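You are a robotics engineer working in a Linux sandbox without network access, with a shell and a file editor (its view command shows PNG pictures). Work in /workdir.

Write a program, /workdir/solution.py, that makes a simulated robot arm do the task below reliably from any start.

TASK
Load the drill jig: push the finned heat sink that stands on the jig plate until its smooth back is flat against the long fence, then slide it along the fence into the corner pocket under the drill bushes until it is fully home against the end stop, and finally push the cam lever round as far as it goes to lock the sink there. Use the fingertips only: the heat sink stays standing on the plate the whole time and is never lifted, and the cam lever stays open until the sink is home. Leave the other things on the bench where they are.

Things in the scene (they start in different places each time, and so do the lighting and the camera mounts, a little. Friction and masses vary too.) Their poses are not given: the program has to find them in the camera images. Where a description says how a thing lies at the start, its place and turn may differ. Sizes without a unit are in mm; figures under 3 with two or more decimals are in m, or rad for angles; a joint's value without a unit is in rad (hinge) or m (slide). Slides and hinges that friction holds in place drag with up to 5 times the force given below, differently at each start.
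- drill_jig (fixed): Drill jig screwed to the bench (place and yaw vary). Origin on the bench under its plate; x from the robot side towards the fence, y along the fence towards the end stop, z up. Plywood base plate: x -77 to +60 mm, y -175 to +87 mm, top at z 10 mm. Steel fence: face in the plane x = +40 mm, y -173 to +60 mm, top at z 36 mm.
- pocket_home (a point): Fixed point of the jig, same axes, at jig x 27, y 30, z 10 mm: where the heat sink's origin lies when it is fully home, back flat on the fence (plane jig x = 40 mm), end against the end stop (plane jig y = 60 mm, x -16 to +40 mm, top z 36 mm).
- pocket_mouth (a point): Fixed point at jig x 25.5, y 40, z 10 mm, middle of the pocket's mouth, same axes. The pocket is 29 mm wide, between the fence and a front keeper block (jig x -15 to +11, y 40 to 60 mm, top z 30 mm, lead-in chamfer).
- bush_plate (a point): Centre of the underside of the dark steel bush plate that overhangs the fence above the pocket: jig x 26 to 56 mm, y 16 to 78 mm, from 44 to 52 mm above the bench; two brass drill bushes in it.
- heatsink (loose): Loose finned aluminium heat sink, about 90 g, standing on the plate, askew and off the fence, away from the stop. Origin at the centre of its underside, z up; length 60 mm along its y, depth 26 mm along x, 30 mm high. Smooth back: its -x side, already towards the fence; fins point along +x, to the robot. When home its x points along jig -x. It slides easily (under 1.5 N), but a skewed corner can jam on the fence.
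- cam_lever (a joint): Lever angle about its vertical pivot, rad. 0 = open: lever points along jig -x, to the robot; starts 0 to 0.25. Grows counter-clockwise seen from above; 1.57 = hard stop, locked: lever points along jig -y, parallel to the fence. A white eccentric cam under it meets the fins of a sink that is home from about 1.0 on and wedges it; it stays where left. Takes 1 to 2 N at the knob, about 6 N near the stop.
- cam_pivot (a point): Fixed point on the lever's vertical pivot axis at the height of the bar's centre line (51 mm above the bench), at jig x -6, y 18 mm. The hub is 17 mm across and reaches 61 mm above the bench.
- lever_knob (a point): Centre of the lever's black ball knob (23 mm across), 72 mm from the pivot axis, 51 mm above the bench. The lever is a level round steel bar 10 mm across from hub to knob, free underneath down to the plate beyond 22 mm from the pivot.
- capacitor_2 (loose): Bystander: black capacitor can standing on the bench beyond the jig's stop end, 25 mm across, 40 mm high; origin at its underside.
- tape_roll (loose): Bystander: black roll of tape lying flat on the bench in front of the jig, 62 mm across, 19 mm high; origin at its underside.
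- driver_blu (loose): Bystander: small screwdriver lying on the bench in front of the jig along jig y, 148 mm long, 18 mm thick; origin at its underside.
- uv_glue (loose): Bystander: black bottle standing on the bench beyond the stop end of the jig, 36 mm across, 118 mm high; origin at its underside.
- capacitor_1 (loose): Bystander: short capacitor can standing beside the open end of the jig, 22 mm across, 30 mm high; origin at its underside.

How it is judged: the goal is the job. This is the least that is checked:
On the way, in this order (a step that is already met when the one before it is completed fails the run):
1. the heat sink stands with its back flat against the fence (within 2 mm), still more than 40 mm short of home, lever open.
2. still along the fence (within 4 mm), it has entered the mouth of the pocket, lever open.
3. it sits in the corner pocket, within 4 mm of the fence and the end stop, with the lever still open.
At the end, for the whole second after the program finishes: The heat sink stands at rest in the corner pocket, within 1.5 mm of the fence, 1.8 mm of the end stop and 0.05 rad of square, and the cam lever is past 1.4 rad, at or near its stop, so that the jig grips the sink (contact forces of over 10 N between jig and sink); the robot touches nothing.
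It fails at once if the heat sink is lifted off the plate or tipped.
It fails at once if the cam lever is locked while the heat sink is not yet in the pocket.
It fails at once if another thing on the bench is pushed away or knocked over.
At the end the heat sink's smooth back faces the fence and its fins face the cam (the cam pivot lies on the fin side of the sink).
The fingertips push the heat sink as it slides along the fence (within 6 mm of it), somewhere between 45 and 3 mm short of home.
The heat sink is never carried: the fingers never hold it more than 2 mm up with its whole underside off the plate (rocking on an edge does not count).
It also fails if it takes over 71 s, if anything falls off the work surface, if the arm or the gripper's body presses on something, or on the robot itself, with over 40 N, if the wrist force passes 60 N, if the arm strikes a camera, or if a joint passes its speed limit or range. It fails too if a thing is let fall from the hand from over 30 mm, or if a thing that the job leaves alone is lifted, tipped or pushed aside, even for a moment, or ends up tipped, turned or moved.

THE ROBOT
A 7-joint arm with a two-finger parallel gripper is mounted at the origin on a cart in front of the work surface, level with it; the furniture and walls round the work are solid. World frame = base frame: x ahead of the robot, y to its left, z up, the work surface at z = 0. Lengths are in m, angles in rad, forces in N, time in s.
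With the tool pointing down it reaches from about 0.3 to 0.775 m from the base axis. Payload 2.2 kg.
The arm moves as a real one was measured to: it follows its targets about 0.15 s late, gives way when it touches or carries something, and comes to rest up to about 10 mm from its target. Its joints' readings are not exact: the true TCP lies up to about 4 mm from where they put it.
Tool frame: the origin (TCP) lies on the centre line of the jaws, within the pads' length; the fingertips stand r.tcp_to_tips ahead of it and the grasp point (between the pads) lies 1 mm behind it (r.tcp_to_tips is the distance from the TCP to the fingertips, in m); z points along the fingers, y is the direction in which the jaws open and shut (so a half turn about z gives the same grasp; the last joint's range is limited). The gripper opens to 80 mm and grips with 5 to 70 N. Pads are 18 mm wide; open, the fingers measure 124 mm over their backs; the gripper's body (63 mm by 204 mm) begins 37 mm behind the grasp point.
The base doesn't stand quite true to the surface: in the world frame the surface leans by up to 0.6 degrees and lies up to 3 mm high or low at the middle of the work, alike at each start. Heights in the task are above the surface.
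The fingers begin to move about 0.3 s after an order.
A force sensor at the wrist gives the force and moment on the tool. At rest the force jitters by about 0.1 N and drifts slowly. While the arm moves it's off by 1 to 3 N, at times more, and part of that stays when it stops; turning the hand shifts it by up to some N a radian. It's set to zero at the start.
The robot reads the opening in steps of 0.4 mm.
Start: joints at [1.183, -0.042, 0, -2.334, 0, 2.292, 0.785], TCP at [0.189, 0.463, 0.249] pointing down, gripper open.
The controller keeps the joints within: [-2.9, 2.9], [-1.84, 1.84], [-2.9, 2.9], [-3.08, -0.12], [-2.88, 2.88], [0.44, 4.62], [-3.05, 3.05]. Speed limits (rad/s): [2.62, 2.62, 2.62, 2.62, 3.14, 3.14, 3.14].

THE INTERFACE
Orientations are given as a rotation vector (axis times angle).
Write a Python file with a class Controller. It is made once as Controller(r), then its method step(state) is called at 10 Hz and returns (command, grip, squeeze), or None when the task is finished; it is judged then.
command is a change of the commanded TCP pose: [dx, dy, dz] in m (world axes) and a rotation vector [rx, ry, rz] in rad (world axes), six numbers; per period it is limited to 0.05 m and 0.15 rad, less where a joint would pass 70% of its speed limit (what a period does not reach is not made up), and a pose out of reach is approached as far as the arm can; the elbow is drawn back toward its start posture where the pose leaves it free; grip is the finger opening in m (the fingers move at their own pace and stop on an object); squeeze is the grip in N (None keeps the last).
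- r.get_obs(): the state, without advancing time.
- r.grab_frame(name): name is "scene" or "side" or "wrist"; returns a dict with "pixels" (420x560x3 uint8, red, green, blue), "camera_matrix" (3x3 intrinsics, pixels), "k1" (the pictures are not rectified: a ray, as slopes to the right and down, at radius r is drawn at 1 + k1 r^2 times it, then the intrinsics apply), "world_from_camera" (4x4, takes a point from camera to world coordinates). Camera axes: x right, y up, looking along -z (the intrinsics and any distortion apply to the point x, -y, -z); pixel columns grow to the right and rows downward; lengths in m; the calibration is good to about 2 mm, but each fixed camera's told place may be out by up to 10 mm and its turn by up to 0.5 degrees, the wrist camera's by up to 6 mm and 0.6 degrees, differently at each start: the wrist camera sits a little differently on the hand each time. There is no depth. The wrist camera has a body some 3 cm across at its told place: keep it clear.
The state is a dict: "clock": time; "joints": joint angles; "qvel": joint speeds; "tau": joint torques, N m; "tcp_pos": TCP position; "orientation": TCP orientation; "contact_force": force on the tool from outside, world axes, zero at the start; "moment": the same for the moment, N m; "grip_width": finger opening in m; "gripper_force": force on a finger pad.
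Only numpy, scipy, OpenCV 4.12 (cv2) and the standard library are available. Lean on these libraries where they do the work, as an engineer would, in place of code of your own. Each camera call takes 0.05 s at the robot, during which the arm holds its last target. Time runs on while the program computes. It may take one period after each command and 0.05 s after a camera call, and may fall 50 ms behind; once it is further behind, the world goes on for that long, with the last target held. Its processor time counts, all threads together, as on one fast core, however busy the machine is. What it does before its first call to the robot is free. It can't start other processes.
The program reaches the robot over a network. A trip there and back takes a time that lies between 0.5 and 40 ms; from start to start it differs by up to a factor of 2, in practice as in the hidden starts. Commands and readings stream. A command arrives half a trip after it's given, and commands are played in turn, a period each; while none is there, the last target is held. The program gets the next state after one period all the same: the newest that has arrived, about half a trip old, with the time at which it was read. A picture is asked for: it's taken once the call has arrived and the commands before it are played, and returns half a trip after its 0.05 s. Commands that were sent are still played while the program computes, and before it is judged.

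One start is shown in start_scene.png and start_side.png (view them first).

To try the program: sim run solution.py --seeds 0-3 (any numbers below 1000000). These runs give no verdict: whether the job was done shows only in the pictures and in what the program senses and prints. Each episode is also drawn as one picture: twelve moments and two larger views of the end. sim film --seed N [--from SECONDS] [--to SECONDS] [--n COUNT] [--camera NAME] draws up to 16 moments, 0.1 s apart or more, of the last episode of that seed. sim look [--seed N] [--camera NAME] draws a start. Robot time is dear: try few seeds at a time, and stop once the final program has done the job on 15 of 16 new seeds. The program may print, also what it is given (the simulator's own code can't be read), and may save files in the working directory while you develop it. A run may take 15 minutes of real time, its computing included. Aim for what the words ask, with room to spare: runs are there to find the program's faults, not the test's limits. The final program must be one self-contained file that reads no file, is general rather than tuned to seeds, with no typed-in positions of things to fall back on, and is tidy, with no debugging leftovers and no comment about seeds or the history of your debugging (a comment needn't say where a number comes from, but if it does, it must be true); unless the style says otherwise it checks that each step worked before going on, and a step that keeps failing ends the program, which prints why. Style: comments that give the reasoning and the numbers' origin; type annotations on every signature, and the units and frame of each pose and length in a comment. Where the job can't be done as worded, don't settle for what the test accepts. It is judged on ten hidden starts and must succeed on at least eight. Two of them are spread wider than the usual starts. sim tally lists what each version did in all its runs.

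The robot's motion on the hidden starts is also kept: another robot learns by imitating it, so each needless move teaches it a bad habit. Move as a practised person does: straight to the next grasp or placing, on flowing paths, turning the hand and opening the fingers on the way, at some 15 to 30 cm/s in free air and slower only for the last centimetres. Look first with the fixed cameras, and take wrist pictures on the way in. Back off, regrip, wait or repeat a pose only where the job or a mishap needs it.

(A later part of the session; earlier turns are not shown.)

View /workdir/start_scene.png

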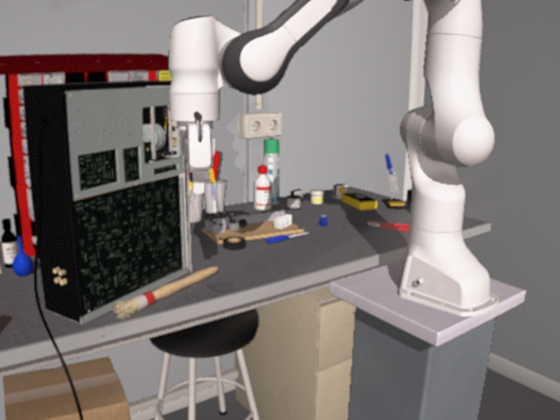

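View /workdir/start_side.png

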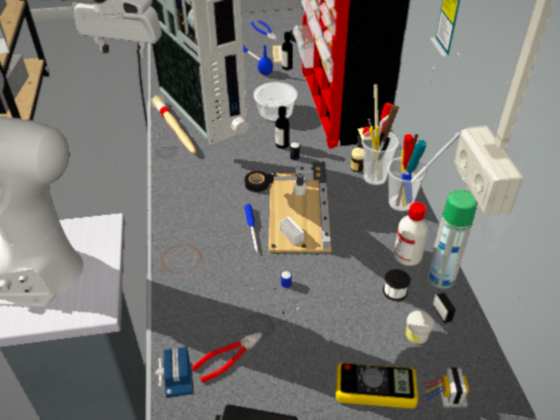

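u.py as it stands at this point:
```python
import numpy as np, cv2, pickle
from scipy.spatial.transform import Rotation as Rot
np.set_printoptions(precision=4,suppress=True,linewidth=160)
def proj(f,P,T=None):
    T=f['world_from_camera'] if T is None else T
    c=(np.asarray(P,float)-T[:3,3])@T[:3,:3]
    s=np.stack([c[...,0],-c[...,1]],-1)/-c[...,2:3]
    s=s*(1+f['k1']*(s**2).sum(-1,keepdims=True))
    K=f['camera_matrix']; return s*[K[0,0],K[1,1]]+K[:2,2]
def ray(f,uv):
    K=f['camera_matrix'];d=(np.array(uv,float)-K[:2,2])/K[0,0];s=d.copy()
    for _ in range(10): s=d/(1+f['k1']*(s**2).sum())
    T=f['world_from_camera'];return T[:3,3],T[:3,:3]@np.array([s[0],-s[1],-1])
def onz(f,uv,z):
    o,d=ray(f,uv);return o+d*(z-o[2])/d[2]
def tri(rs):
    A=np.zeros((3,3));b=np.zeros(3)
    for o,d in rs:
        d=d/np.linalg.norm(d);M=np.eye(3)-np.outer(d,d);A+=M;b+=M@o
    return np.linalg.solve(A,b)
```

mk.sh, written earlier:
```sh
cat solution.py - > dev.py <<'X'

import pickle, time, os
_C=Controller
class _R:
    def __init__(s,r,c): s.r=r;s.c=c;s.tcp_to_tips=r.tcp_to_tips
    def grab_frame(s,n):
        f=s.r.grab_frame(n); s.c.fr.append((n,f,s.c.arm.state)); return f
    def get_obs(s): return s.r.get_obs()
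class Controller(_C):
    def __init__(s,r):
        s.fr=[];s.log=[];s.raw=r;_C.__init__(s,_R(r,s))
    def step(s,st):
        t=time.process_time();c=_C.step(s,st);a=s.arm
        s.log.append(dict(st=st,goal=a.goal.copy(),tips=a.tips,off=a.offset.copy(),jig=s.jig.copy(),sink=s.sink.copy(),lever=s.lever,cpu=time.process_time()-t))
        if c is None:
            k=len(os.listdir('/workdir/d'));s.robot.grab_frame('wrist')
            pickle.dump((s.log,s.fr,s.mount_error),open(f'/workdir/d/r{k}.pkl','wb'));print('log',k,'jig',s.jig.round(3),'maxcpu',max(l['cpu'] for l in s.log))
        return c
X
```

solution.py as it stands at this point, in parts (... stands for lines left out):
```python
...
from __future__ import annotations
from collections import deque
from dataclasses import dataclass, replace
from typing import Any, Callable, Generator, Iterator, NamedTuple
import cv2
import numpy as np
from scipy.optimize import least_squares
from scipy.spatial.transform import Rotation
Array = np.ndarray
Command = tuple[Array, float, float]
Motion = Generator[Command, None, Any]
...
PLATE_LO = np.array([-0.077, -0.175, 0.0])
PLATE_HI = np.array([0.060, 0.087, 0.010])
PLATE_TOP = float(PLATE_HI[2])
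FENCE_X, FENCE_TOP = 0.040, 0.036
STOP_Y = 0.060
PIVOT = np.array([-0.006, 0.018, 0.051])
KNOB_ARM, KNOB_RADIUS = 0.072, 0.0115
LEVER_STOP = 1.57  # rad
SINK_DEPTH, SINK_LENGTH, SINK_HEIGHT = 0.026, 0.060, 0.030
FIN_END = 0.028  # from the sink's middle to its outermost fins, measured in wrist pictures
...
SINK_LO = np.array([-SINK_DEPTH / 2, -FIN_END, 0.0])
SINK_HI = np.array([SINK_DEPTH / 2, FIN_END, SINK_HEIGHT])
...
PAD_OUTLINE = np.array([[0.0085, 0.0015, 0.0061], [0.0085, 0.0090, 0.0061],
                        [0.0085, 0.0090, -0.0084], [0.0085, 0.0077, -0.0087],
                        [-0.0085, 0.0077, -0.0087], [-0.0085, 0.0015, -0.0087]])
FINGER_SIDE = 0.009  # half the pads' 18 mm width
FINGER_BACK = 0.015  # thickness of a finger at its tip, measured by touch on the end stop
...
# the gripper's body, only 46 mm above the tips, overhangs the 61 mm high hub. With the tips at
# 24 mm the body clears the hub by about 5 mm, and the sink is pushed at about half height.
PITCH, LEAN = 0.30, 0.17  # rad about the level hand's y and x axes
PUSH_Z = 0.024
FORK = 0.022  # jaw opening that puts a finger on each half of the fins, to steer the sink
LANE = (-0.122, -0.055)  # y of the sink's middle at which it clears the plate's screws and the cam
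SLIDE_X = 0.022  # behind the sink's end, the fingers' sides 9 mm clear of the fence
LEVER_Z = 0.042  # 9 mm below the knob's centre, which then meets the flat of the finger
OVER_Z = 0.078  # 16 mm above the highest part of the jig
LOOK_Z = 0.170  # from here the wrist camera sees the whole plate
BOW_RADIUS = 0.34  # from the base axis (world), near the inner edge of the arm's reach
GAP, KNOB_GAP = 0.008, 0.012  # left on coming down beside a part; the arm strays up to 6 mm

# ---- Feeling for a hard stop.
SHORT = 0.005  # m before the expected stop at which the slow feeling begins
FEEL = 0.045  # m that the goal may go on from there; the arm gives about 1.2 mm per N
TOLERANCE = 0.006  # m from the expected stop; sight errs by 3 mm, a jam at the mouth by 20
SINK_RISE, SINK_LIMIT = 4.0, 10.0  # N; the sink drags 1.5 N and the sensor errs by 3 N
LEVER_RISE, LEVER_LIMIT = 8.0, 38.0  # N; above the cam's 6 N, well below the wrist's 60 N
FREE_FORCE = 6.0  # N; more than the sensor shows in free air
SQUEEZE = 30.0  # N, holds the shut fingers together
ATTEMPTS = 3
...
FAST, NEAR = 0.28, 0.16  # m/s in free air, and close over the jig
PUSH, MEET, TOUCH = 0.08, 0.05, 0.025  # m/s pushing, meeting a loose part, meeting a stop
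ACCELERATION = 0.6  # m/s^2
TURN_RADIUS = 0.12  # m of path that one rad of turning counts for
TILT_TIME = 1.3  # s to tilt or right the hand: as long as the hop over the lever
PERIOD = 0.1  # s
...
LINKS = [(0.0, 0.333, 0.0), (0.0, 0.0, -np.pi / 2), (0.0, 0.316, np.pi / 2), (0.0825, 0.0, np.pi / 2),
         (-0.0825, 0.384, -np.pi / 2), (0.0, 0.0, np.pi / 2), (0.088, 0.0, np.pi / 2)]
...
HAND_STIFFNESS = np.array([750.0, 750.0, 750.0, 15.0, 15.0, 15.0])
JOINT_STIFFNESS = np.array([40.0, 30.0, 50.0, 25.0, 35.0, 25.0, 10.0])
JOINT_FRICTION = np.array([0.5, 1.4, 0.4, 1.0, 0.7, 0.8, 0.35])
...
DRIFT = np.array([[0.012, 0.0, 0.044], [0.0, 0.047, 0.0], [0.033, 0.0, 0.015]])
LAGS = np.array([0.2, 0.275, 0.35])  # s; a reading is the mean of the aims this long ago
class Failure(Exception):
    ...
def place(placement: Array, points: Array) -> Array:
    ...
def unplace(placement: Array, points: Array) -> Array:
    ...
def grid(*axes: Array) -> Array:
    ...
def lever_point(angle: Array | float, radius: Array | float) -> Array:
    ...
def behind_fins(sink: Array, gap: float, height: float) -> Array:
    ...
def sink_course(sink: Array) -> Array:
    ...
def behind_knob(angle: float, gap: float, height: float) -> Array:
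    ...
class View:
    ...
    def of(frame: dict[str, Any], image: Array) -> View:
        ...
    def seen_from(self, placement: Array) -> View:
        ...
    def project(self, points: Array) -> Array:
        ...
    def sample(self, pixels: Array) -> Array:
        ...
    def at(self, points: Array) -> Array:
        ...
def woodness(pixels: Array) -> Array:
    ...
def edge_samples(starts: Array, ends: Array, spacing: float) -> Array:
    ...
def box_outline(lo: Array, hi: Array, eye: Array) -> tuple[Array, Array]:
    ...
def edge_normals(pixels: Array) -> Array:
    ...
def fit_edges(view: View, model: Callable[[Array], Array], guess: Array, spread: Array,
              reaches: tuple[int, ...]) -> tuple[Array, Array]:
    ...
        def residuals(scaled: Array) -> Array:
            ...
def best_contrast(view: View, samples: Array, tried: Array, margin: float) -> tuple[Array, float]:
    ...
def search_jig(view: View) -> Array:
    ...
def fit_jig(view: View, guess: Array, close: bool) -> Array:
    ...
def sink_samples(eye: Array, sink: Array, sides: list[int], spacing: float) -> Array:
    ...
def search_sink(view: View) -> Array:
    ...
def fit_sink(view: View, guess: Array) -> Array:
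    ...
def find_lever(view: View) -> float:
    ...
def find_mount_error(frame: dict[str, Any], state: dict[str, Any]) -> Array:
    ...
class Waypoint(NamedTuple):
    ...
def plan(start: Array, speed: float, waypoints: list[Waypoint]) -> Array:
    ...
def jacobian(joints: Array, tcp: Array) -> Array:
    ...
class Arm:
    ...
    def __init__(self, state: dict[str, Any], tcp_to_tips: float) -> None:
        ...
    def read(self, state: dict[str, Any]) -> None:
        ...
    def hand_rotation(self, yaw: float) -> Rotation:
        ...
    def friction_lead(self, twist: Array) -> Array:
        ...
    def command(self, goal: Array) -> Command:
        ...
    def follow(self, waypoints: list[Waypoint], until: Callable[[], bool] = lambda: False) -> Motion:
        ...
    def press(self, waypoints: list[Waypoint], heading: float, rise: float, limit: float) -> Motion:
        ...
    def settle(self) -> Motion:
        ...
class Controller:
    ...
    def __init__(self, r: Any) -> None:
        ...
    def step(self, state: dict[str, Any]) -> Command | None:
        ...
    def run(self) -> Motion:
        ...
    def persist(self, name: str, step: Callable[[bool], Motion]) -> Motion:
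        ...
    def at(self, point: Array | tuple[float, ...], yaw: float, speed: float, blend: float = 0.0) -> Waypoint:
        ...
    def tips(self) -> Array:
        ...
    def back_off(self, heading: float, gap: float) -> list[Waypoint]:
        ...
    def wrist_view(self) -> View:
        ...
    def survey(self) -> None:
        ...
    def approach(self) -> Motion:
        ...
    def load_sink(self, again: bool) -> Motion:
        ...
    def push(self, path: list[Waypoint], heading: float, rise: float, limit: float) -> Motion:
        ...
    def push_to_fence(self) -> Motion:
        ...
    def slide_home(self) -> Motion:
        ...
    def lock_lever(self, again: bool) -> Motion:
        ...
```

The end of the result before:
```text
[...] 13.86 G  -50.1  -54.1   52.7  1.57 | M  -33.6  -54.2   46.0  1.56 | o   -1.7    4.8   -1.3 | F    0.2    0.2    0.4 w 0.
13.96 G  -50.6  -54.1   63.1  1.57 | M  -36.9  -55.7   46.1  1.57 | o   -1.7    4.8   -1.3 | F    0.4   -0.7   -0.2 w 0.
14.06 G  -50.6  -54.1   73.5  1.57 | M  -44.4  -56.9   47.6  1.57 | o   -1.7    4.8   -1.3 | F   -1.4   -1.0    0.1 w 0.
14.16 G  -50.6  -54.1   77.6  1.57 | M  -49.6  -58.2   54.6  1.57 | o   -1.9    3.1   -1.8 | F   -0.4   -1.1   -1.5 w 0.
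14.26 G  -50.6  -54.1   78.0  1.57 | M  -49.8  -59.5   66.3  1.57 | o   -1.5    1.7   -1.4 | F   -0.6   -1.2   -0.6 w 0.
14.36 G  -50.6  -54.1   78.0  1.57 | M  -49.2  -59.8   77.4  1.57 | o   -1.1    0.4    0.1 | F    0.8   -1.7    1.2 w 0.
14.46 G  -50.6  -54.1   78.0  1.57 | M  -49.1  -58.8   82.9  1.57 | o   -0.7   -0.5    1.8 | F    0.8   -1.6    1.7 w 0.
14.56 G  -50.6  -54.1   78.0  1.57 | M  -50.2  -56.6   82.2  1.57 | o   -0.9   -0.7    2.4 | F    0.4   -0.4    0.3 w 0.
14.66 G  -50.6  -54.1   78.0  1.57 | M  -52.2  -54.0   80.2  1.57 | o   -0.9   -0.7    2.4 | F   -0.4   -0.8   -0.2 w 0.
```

```bash
cd /workdir; sed -i "s/^LEVER_Z = 0.042  # 9 mm below/LEVER_Z = 0.040  # 11 mm below/" solution.py; sim run solution.py --seeds 1000-1003 | grep -v drawn; sim run solution.py --seeds 1004-1007 | grep -v drawn
cat > fin.py <<'E'
import cv2,numpy as np,glob,sys
o=[]
for s in range(int(sys.argv[1]),int(sys.argv[1])+8):
    i=cv2.imread(glob.glob(f'pics/film_*_{s}.png')[0])[675:]
    a=i[:,100:600].copy();cv2.putText(a,str(s),(5,40),0,.8,(0,255,0),2)
    o.append(np.vstack([a,cv2.resize(i[90:340,790:1040],(500,500),interpolation=cv2.INTER_CUBIC)]))
cv2.imwrite('m.png',np.vstack([np.hstack(o[:4]),np.hstack(o[4:])]))
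E
python3 fin.py 1000
```

View /workdir/m.png

```text
seed 1000: ran (14.72 s)
  peaks (forces smoothed over 0.04 s; joint_speed as a share of its limit): {'wrist_N': 18.04, 'joint_speed': 0.38}
  printed:
    Done: the heat sink is home and the cam lever is locked.
seed 1001: ran (15.93 s)
  peaks (forces smoothed over 0.04 s; joint_speed as a share of its limit): {'wrist_N': 17.21, 'joint_speed': 0.47}
  printed:
    Done: the heat sink is home and the cam lever is locked.
seed 1002: ran (15.23 s)
  peaks (forces smoothed over 0.04 s; joint_speed as a share of its limit): {'wrist_N': 20.08, 'joint_speed': 0.38}
  printed:
    Done: the heat sink is home and the cam lever is locked.
seed 1003: ran (15.12 s)
  peaks (forces smoothed over 0.04 s; joint_speed as a share of its limit): {'wrist_N': 18.23, 'joint_speed': 0.37}
  printed:
    Done: the heat sink is home and the cam lever is locked.
4 run
seed 1004: ran (15.13 s)
  peaks (forces smoothed over 0.04 s; joint_speed as a share of its limit): {'wrist_N': 17.62, 'joint_speed': 0.37}
  printed:
    Done: the heat sink is home and the cam lever is locked.
seed 1005: ran (14.53 s)
  peaks (forces smoothed over 0.04 s; joint_speed as a share of its limit): {'wrist_N': 20.4, 'joint_speed': 0.4}
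  printed:
    Done: the heat sink is home and the cam lever is locked.
seed 1006: ran (15.33 s)
  peaks (forces smoothed over 0.04 s; joint_speed as a share of its limit): {'wrist_N': 18.5, 'joint_speed': 0.4}
  printed:
    Done: the heat sink is home and the cam lever is locked.
seed 1007: ran (19.5 s)
  peaks (forces smoothed over 0.04 s; joint_speed as a share of its limit): {'wrist_N': 3.3, 'joint_speed': 0.7}
  printed:
    Attempt 1 at loading the sink failed: the push to the fence ended +36 mm from its place.
    Attempt 2 at loading the sink failed: the push to the fence ended +37 mm from its place.
    Attempt 3 at loading the sink failed: the push to the fence ended +42 mm from its place.
    Stopped: loading the sink failed 3 times.
4 run
```

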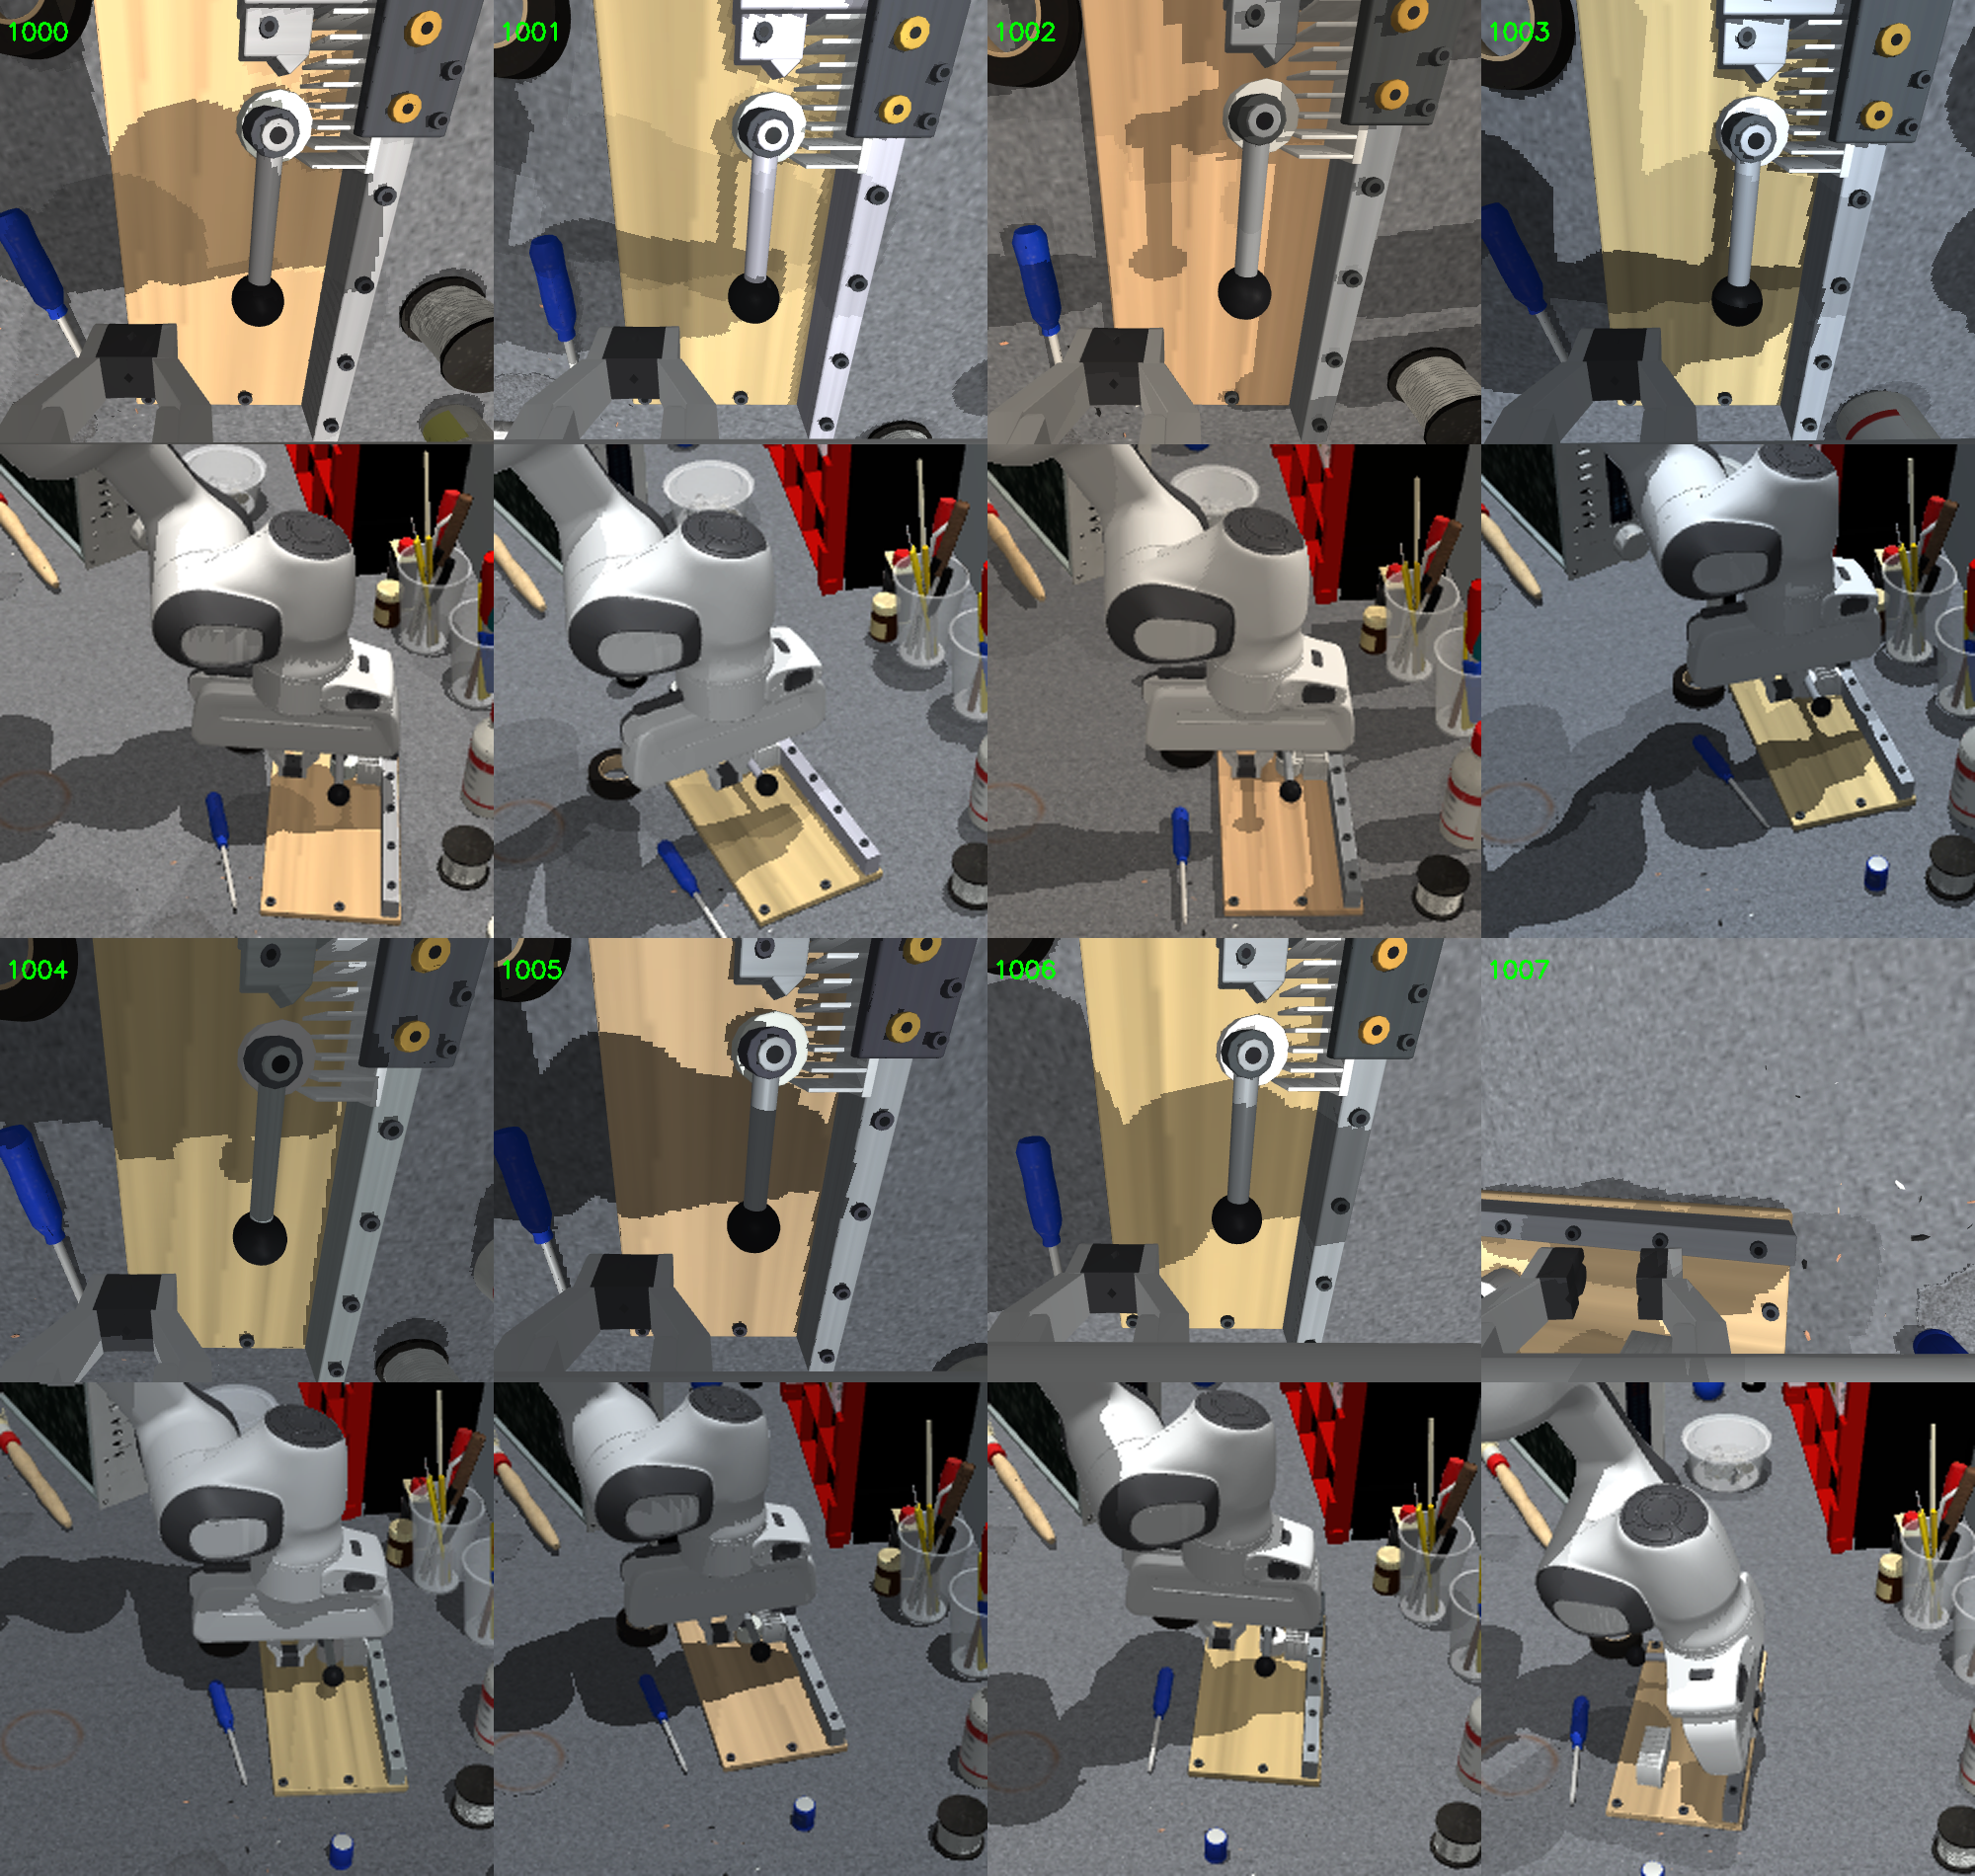

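```bash
cd /workdir; sh mk.sh; sim run dev.py --seeds 1007 | head -5; python3 - <<'E'
from u import *; import glob,os
for p in sorted(glob.glob('d/r*.pkl'),key=os.path.getmtime)[-1:]:
  log=pickle.load(open(p,'rb'))[0]
  for l in log[:48]: print('%.2f'%l['st']['clock'],l['goal'].round(3),l['tips'].round(3),(l['off']*1e3).round(0),l['st']['joints'].round(2),l['st']['qvel'].round(1))
for p in sorted(glob.glob('d/r*.pkl'),key=os.path.getmtime):
  log=pickle.load(open(p,'rb'))[0];q=np.array([l['st']['joints'] for l in log]);v=np.array([l['st']['qvel'] for l in log]);print(p,q.min(0).round(2),np.abs(v).max(0).round(1))
E
```

```text
seed 1007: ran (19.55 s)
  peaks (forces smoothed over 0.04 s; joint_speed as a share of its limit): {'wrist_N': 3.3, 'joint_speed': 0.7}
  printed:
    stop False [36.1 10.  39.2] [0.3 1.6 0.2]
    Attempt 1 at loading the sink failed: the push to the fence ended +36 mm from its place.
0.00 [0.19  0.458 0.24  1.171] [0.189 0.462 0.24 ] [0. 0. 0.] [ 1.18 -0.04  0.   -2.34  0.    2.29  0.79] [-0.  0. -0. -0. -0.  0.  0.]
0.21 [0.192 0.45  0.24  1.151] [0.189 0.462 0.24 ] [-0.  2. -0.] [ 1.18 -0.04  0.   -2.34  0.    2.29  0.79] [ 0. -0. -0. -0. -0.  0.  0.]
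0.31 [0.196 0.437 0.24  1.113] [0.189 0.461 0.239] [-1.  3. -0.] [ 1.18 -0.05 -0.   -2.34  0.    2.3   0.78] [-0.  -0.1 -0.1 -0.2  0.1  0.2 -0. ]
0.41 [0.202 0.418 0.24  1.059] [0.192 0.456 0.238] [-0.  3. -1.] [ 1.18 -0.06 -0.01 -2.37  0.02  2.33  0.78] [-0.1 -0.2 -0.1 -0.3  0.2  0.3 -0. ]
0.51 [0.21  0.393 0.24  0.99 ] [0.195 0.446 0.238] [ 0.  3. -2.] [ 1.17 -0.09 -0.02 -2.41  0.03  2.36  0.78] [-0.1 -0.4 -0.1 -0.5  0.1  0.3  0. ]
0.61 [0.218 0.368 0.24  0.919] [0.2   0.431 0.24 ] [ 1.  3. -1.] [ 1.16 -0.14 -0.03 -2.46  0.05  2.39  0.78] [-0.2 -0.5 -0.1 -0.6  0.1  0.3  0.1]
0.71 [0.226 0.343 0.24  0.847] [0.206 0.411 0.243] [ 1.  3. -0.] [ 1.14 -0.2  -0.05 -2.53  0.05  2.41  0.8 ] [-0.2 -0.6 -0.2 -0.7  0.1  0.3  0.2]
0.81 [0.234 0.317 0.24  0.775] [0.213 0.387 0.244] [1. 3. 1.] [ 1.12 -0.26 -0.06 -2.6   0.06  2.44  0.82] [-0.3 -0.7 -0.2 -0.8  0.   0.3  0.2]
0.91 [0.242 0.292 0.239 0.703] [0.22  0.361 0.244] [1. 3. 1.] [ 1.08 -0.33 -0.08 -2.68  0.06  2.47  0.85] [-0.3 -0.7 -0.2 -0.8 -0.   0.3  0.2]
1.01 [0.251 0.267 0.238 0.63 ] [0.227 0.335 0.242] [1. 2. 2.] [ 1.04 -0.4  -0.09 -2.75  0.06  2.5   0.87] [-0.4 -0.7 -0.1 -0.7  0.   0.3  0.2]
1.11 [0.261 0.242 0.235 0.557] [0.233 0.31  0.24 ] [-0.  2.  1.] [ 1.   -0.47 -0.1  -2.82  0.06  2.53  0.89] [-0.5 -0.6 -0.1 -0.7 -0.   0.3  0.2]
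1.21 [0.271 0.218 0.232 0.483] [0.241 0.286 0.238] [-1.  3.  1.] [ 0.95 -0.53 -0.11 -2.88  0.06  2.57  0.91] [-0.5 -0.6 -0.1 -0.6 -0.   0.3  0.2]
1.31 [0.282 0.194 0.228 0.41 ] [0.25  0.262 0.236] [-2.  3.  1.] [ 0.89 -0.58 -0.13 -2.94  0.05  2.6   0.92] [-0.6 -0.5 -0.2 -0.5 -0.1  0.3  0.1]
1.41 [0.293 0.171 0.223 0.336] [0.26  0.238 0.233] [-3.  3.  0.] [ 0.83 -0.63 -0.14 -2.99  0.04  2.63  0.93] [-0.6 -0.4 -0.2 -0.5 -0.1  0.3  0.1]
1.51 [0.305 0.147 0.218 0.262] [0.272 0.214 0.23 ] [-3.  4.  0.] [ 0.77 -0.66 -0.17 -3.03  0.03  2.67  0.93] [-0.6 -0.3 -0.3 -0.3 -0.2  0.4  0.1]
1.61 [0.317 0.125 0.211 0.189] [0.286 0.19  0.228] [-2.  4.  1.] [ 0.72 -0.68 -0.21 -3.05 -0.04  2.7   0.97] [-0.4 -0.1 -0.7 -0.1 -1.   0.2  0.6]
1.71 [0.33  0.103 0.204 0.116] [0.3   0.166 0.224] [-1.  4.  2.] [ 0.69 -0.68 -0.31 -3.06 -0.18  2.71  1.05] [-0.1  0.  -1.1 -0.  -1.5  0.1  1. ]
1.81 [0.343 0.08  0.197 0.042] [0.311 0.145 0.219] [-1.  5.  3.] [ 0.68 -0.67 -0.4  -3.06 -0.28  2.73  1.12] [-0.2  0.2 -0.7 -0.  -0.6  0.3  0.5]
1.91 [ 0.356  0.058  0.19  -0.031] [0.321 0.126 0.212] [-1.  8.  3.] [ 0.65 -0.64 -0.45 -3.06 -0.32  2.77  1.15] [-0.4  0.4 -0.4  0.  -0.2  0.4  0.2]
2.01 [ 0.369  0.037  0.183 -0.102] [0.332 0.106 0.203] [-2. 10.  3.] [ 0.61 -0.59 -0.48 -3.06 -0.34  2.82  1.16] [-0.5  0.5 -0.3  0.1 -0.1  0.5  0.1]
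2.11 [ 0.379  0.019  0.174 -0.16 ] [0.345 0.082 0.195] [-2. 11.  3.] [ 0.56 -0.53 -0.51 -3.04 -0.34  2.86  1.17] [-0.4  0.6 -0.3  0.3 -0.   0.4  0. ]
2.21 [ 0.385  0.002  0.16  -0.202] [0.361 0.058 0.189] [-1. 12.  3.] [ 0.52 -0.47 -0.54 -3.01 -0.34  2.9   1.17] [-0.3  0.7 -0.4  0.3  0.   0.4  0. ]
2.31 [ 0.388 -0.009  0.143 -0.224] [0.375 0.034 0.181] [ 1. 12.  3.] [ 0.51 -0.4  -0.58 -2.98 -0.34  2.94  1.17] [-0.   0.7 -0.5  0.3  0.   0.4 -0. ]
2.41 [ 0.39  -0.013  0.128 -0.232] [0.385 0.012 0.17 ] [ 2. 10.  3.] [ 0.52 -0.33 -0.65 -2.96 -0.32  2.98  1.16] [ 0.4  0.7 -0.9  0.2  0.4  0.5 -0.4]
2.57 [ 0.391 -0.017  0.113 -0.241] [ 0.391 -0.01   0.146] [3. 9. 3.] [ 0.67 -0.23 -0.83 -2.94 -0.21  3.07  1.07] [ 1.1  0.5 -1.   0.1  0.6  0.4 -0.4]
2.67 [ 0.393 -0.022  0.097 -0.25 ] [ 0.393 -0.013  0.136] [ 4. 10.  5.] [ 0.79 -0.19 -0.94 -2.93 -0.15  3.11  1.02] [ 1.4  0.3 -1.3  0.1  0.6  0.3 -0.4]
2.77 [ 0.394 -0.025  0.082 -0.257] [ 0.394 -0.012  0.128] [ 5. 11.  8.] [ 0.95 -0.17 -1.09 -2.93 -0.09  3.14  0.98] [ 1.7  0.2 -1.6  0.   0.5  0.3 -0.4]
2.87 [ 0.395 -0.027  0.069 -0.261] [ 0.395 -0.013  0.122] [ 6. 13. 12.] [ 1.12 -0.16 -1.25 -2.92 -0.05  3.16  0.95] [ 1.8  0.1 -1.7  0.   0.4  0.3 -0.3]
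2.97 [ 0.395 -0.028  0.058 -0.262] [ 0.397 -0.014  0.116] [ 6. 15. 15.] [ 1.31 -0.15 -1.43 -2.92 -0.01  3.19  0.92] [ 1.8 -0.  -1.8  0.   0.3  0.3 -0.3]
3.07 [ 0.395 -0.028  0.048 -0.262] [ 0.398 -0.016  0.11 ] [ 7. 15. 15.] [ 1.49 -0.15 -1.61 -2.92  0.01  3.22  0.89] [ 1.8 -0.  -1.8  0.   0.3  0.3 -0.3]
3.17 [ 0.395 -0.028  0.038 -0.262] [ 0.398 -0.019  0.104] [ 8. 15. 15.] [ 1.67 -0.15 -1.79 -2.91  0.04  3.25  0.86] [ 1.8 -0.  -1.8  0.   0.3  0.3 -0.3]
3.27 [ 0.395 -0.028  0.028 -0.262] [ 0.398 -0.021  0.098] [ 8. 15. 15.] [ 1.82 -0.16 -1.94 -2.91  0.07  3.28  0.84] [ 1.2 -0.1 -1.1 -0.   0.3  0.3 -0.3]
3.37 [ 0.396 -0.028  0.022 -0.262] [ 0.397 -0.021  0.092] [ 9. 15. 15.] [ 1.92 -0.18 -2.04 -2.91  0.11  3.31  0.8 ] [ 0.9 -0.3 -0.9  0.   0.4  0.3 -0.4]
3.47 [ 0.401 -0.03   0.022 -0.262] [ 0.396 -0.021  0.084] [ 9. 15. 15.] [ 2.01 -0.22 -2.12 -2.91  0.15  3.34  0.75] [ 0.8 -0.4 -0.8  0.1  0.4  0.3 -0.5]
3.57 [ 0.405 -0.031  0.022 -0.245] [ 0.394 -0.02   0.074] [ 8. 15. 15.] [ 2.08 -0.27 -2.19 -2.9   0.19  3.37  0.7 ] [ 0.6 -0.5 -0.6  0.1  0.4  0.3 -0.5]
3.67 [ 0.411 -0.032  0.022 -0.245] [ 0.394 -0.019  0.065] [ 7. 15. 15.] [ 2.14 -0.31 -2.24 -2.88  0.23  3.38  0.65] [ 0.4 -0.3 -0.4  0.2  0.4 -0.  -0.5]
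3.77 [ 0.419 -0.034  0.022 -0.245] [ 0.399 -0.019  0.06 ] [ 6. 15. 15.] [ 2.17 -0.34 -2.27 -2.86  0.26  3.38  0.61] [ 0.2 -0.2 -0.1  0.2  0.2  0.  -0.4]
3.87 [ 0.427 -0.036  0.022 -0.245] [ 0.406 -0.022  0.06 ] [ 7. 15. 15.] [ 2.18 -0.35 -2.29 -2.84  0.29  3.38  0.58] [ 0.2 -0.1 -0.2  0.2  0.3  0.  -0.3]
3.97 [ 0.434 -0.038  0.022 -0.245] [ 0.414 -0.024  0.06 ] [ 7. 15. 15.] [ 2.21 -0.36 -2.3  -2.82  0.32  3.38  0.55] [ 0.3 -0.1 -0.2  0.2  0.3 -0.1 -0.2]
4.07 [ 0.442 -0.04   0.022 -0.245] [ 0.422 -0.025  0.06 ] [ 7. 15. 15.] [ 2.23 -0.36 -2.32 -2.79  0.34  3.37  0.53] [ 0.3 -0.  -0.2  0.2  0.2 -0.1 -0.2]
4.17 [ 0.45  -0.042  0.022 -0.245] [ 0.429 -0.027  0.06 ] [ 7. 15. 15.] [ 2.26 -0.37 -2.34 -2.77  0.36  3.35  0.52] [ 0.2 -0.  -0.2  0.2  0.2 -0.1 -0.2]
4.27 [ 0.458 -0.044  0.022 -0.245] [ 0.437 -0.029  0.06 ] [ 7. 15. 15.] [ 2.28 -0.37 -2.36 -2.75  0.38  3.34  0.5 ] [ 0.2 -0.  -0.2  0.2  0.2 -0.1 -0.1]
4.37 [ 0.464 -0.046  0.022 -0.245] [ 0.444 -0.031  0.06 ] [ 7. 15. 15.] [ 2.31 -0.37 -2.39 -2.72  0.39  3.32  0.49] [ 0.2 -0.  -0.2  0.2  0.1 -0.2 -0.1]
4.47 [ 0.467 -0.046  0.022 -0.245] [ 0.452 -0.033  0.06 ] [ 7. 15. 15.] [ 2.33 -0.38 -2.41 -2.7   0.4   3.31  0.48] [ 0.3 -0.  -0.2  0.2  0.1 -0.2 -0.1]
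4.57 [ 0.469 -0.047  0.022 -0.245] [ 0.459 -0.035  0.06 ] [ 7. 15. 15.] [ 2.36 -0.38 -2.44 -2.68  0.41  3.3   0.47] [ 0.2 -0.  -0.2  0.2  0.  -0.1 -0. ]
4.67 [ 0.471 -0.048  0.022 -0.245] [ 0.464 -0.036  0.061] [ 7. 15. 15.] [ 2.38 -0.39 -2.46 -2.66  0.41  3.28  0.47] [ 0.2 -0.  -0.2  0.1  0.  -0.1 -0. ]
4.77 [ 0.474 -0.048  0.022 -0.245] [ 0.468 -0.036  0.061] [ 7. 15. 15.] [ 2.39 -0.39 -2.47 -2.65  0.41  3.28  0.47] [ 0.1 -0.  -0.1  0.1 -0.  -0.1  0. ]
4.87 [ 0.476 -0.049  0.022 -0.245] [ 0.47  -0.037  0.061] [ 7. 15. 15.] [ 2.4  -0.39 -2.48 -2.64  0.41  3.27  0.47] [ 0.1 -0.  -0.1  0.1 -0.  -0.  -0. ]
d/r5.pkl [-0.31 -0.44 -0.49 -2.75 -0.09  2.29 -0.46] [0.5 0.7 0.4 0.5 0.6 0.3 1.1]
d/r6.pkl [-0.3  -0.45 -0.49 -2.77 -0.08  2.29 -0.47] [0.5 0.6 0.4 0.5 0.5 0.4 1.1]
d/r7.pkl [-0.13 -0.44 -0.25 -2.8  -0.07  2.29 -0.24] [0.5 0.6 0.4 0.5 0.6 0.4 1.2]
d/r8.pkl [-0.09 -0.41 -0.44 -2.73 -0.14  2.29 -0.74] [0.5 0.7 0.3 0.6 0.4 0.4 1.1]
d/r9.pkl [-0.02 -0.41 -0.42 -2.74 -0.17  2.29 -0.93] [0.5 0.7 0.3 0.7 0.4 0.4 1. ]
d/r545116.pkl [-0.07 -0.41 -0.47 -2.72 -0.14  2.29 -0.78] [0.4 0.7 0.4 0.6 0.4 0.4 1.1]
d/r559045.pkl [-0.3  -0.45 -0.36 -2.79 -0.1   2.29 -0.41] [0.5 0.6 0.4 0.5 0.5 0.4 1.2]
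d/r557088.pkl [-0.15 -0.42 -0.5  -2.73 -0.12  2.29 -0.58] [0.4 0.7 0.4 0.5 0.4 0.4 1.1]
d/r616028.pkl [-0.36 -0.45 -0.44 -2.77 -0.15  2.29 -0.64] [0.5 0.6 0.3 0.7 0.4 0.4 1.1]
d/r565116.pkl [-0.09 -0.45 -0.45 -2.77 -0.14  2.29 -0.74] [0.5 0.7 0.4 0.6 0.5 0.4 1.1]
d/r490074.pkl [-0.3  -0.52 -0.41 -2.87 -0.06  2.29 -0.57] [0.6 0.6 0.4 0.6 0.6 0.6 1.1]
d/r549048.pkl [-0.6  -0.57 -0.63 -2.94 -0.05  2.23 -1.29] [0.8 0.8 0.8 0.7 1.2 0.7 0.8]
d/r545117.pkl [-0.68 -0.54 -0.74 -2.89 -0.11  2.29 -0.98] [1.  0.8 0.7 0.7 1.3 0.8 1.2]
d/r558089.pkl [-0.07 -0.6  -0.83 -2.95 -0.12  2.29 -0.92] [0.7 0.9 0.7 0.7 1.2 0.6 1.1]
d/r587067.pkl [-0.18 -0.59 -0.84 -2.92 -0.16  2.29 -1.1 ] [0.8 1.  0.6 0.8 1.  0.5 1.2]
d/r489061.pkl [ 0.51 -0.68 -2.66 -3.06 -0.34  2.29 -0.01] [1.8 1.4 1.8 0.8 2.  1.4 1.3]
```

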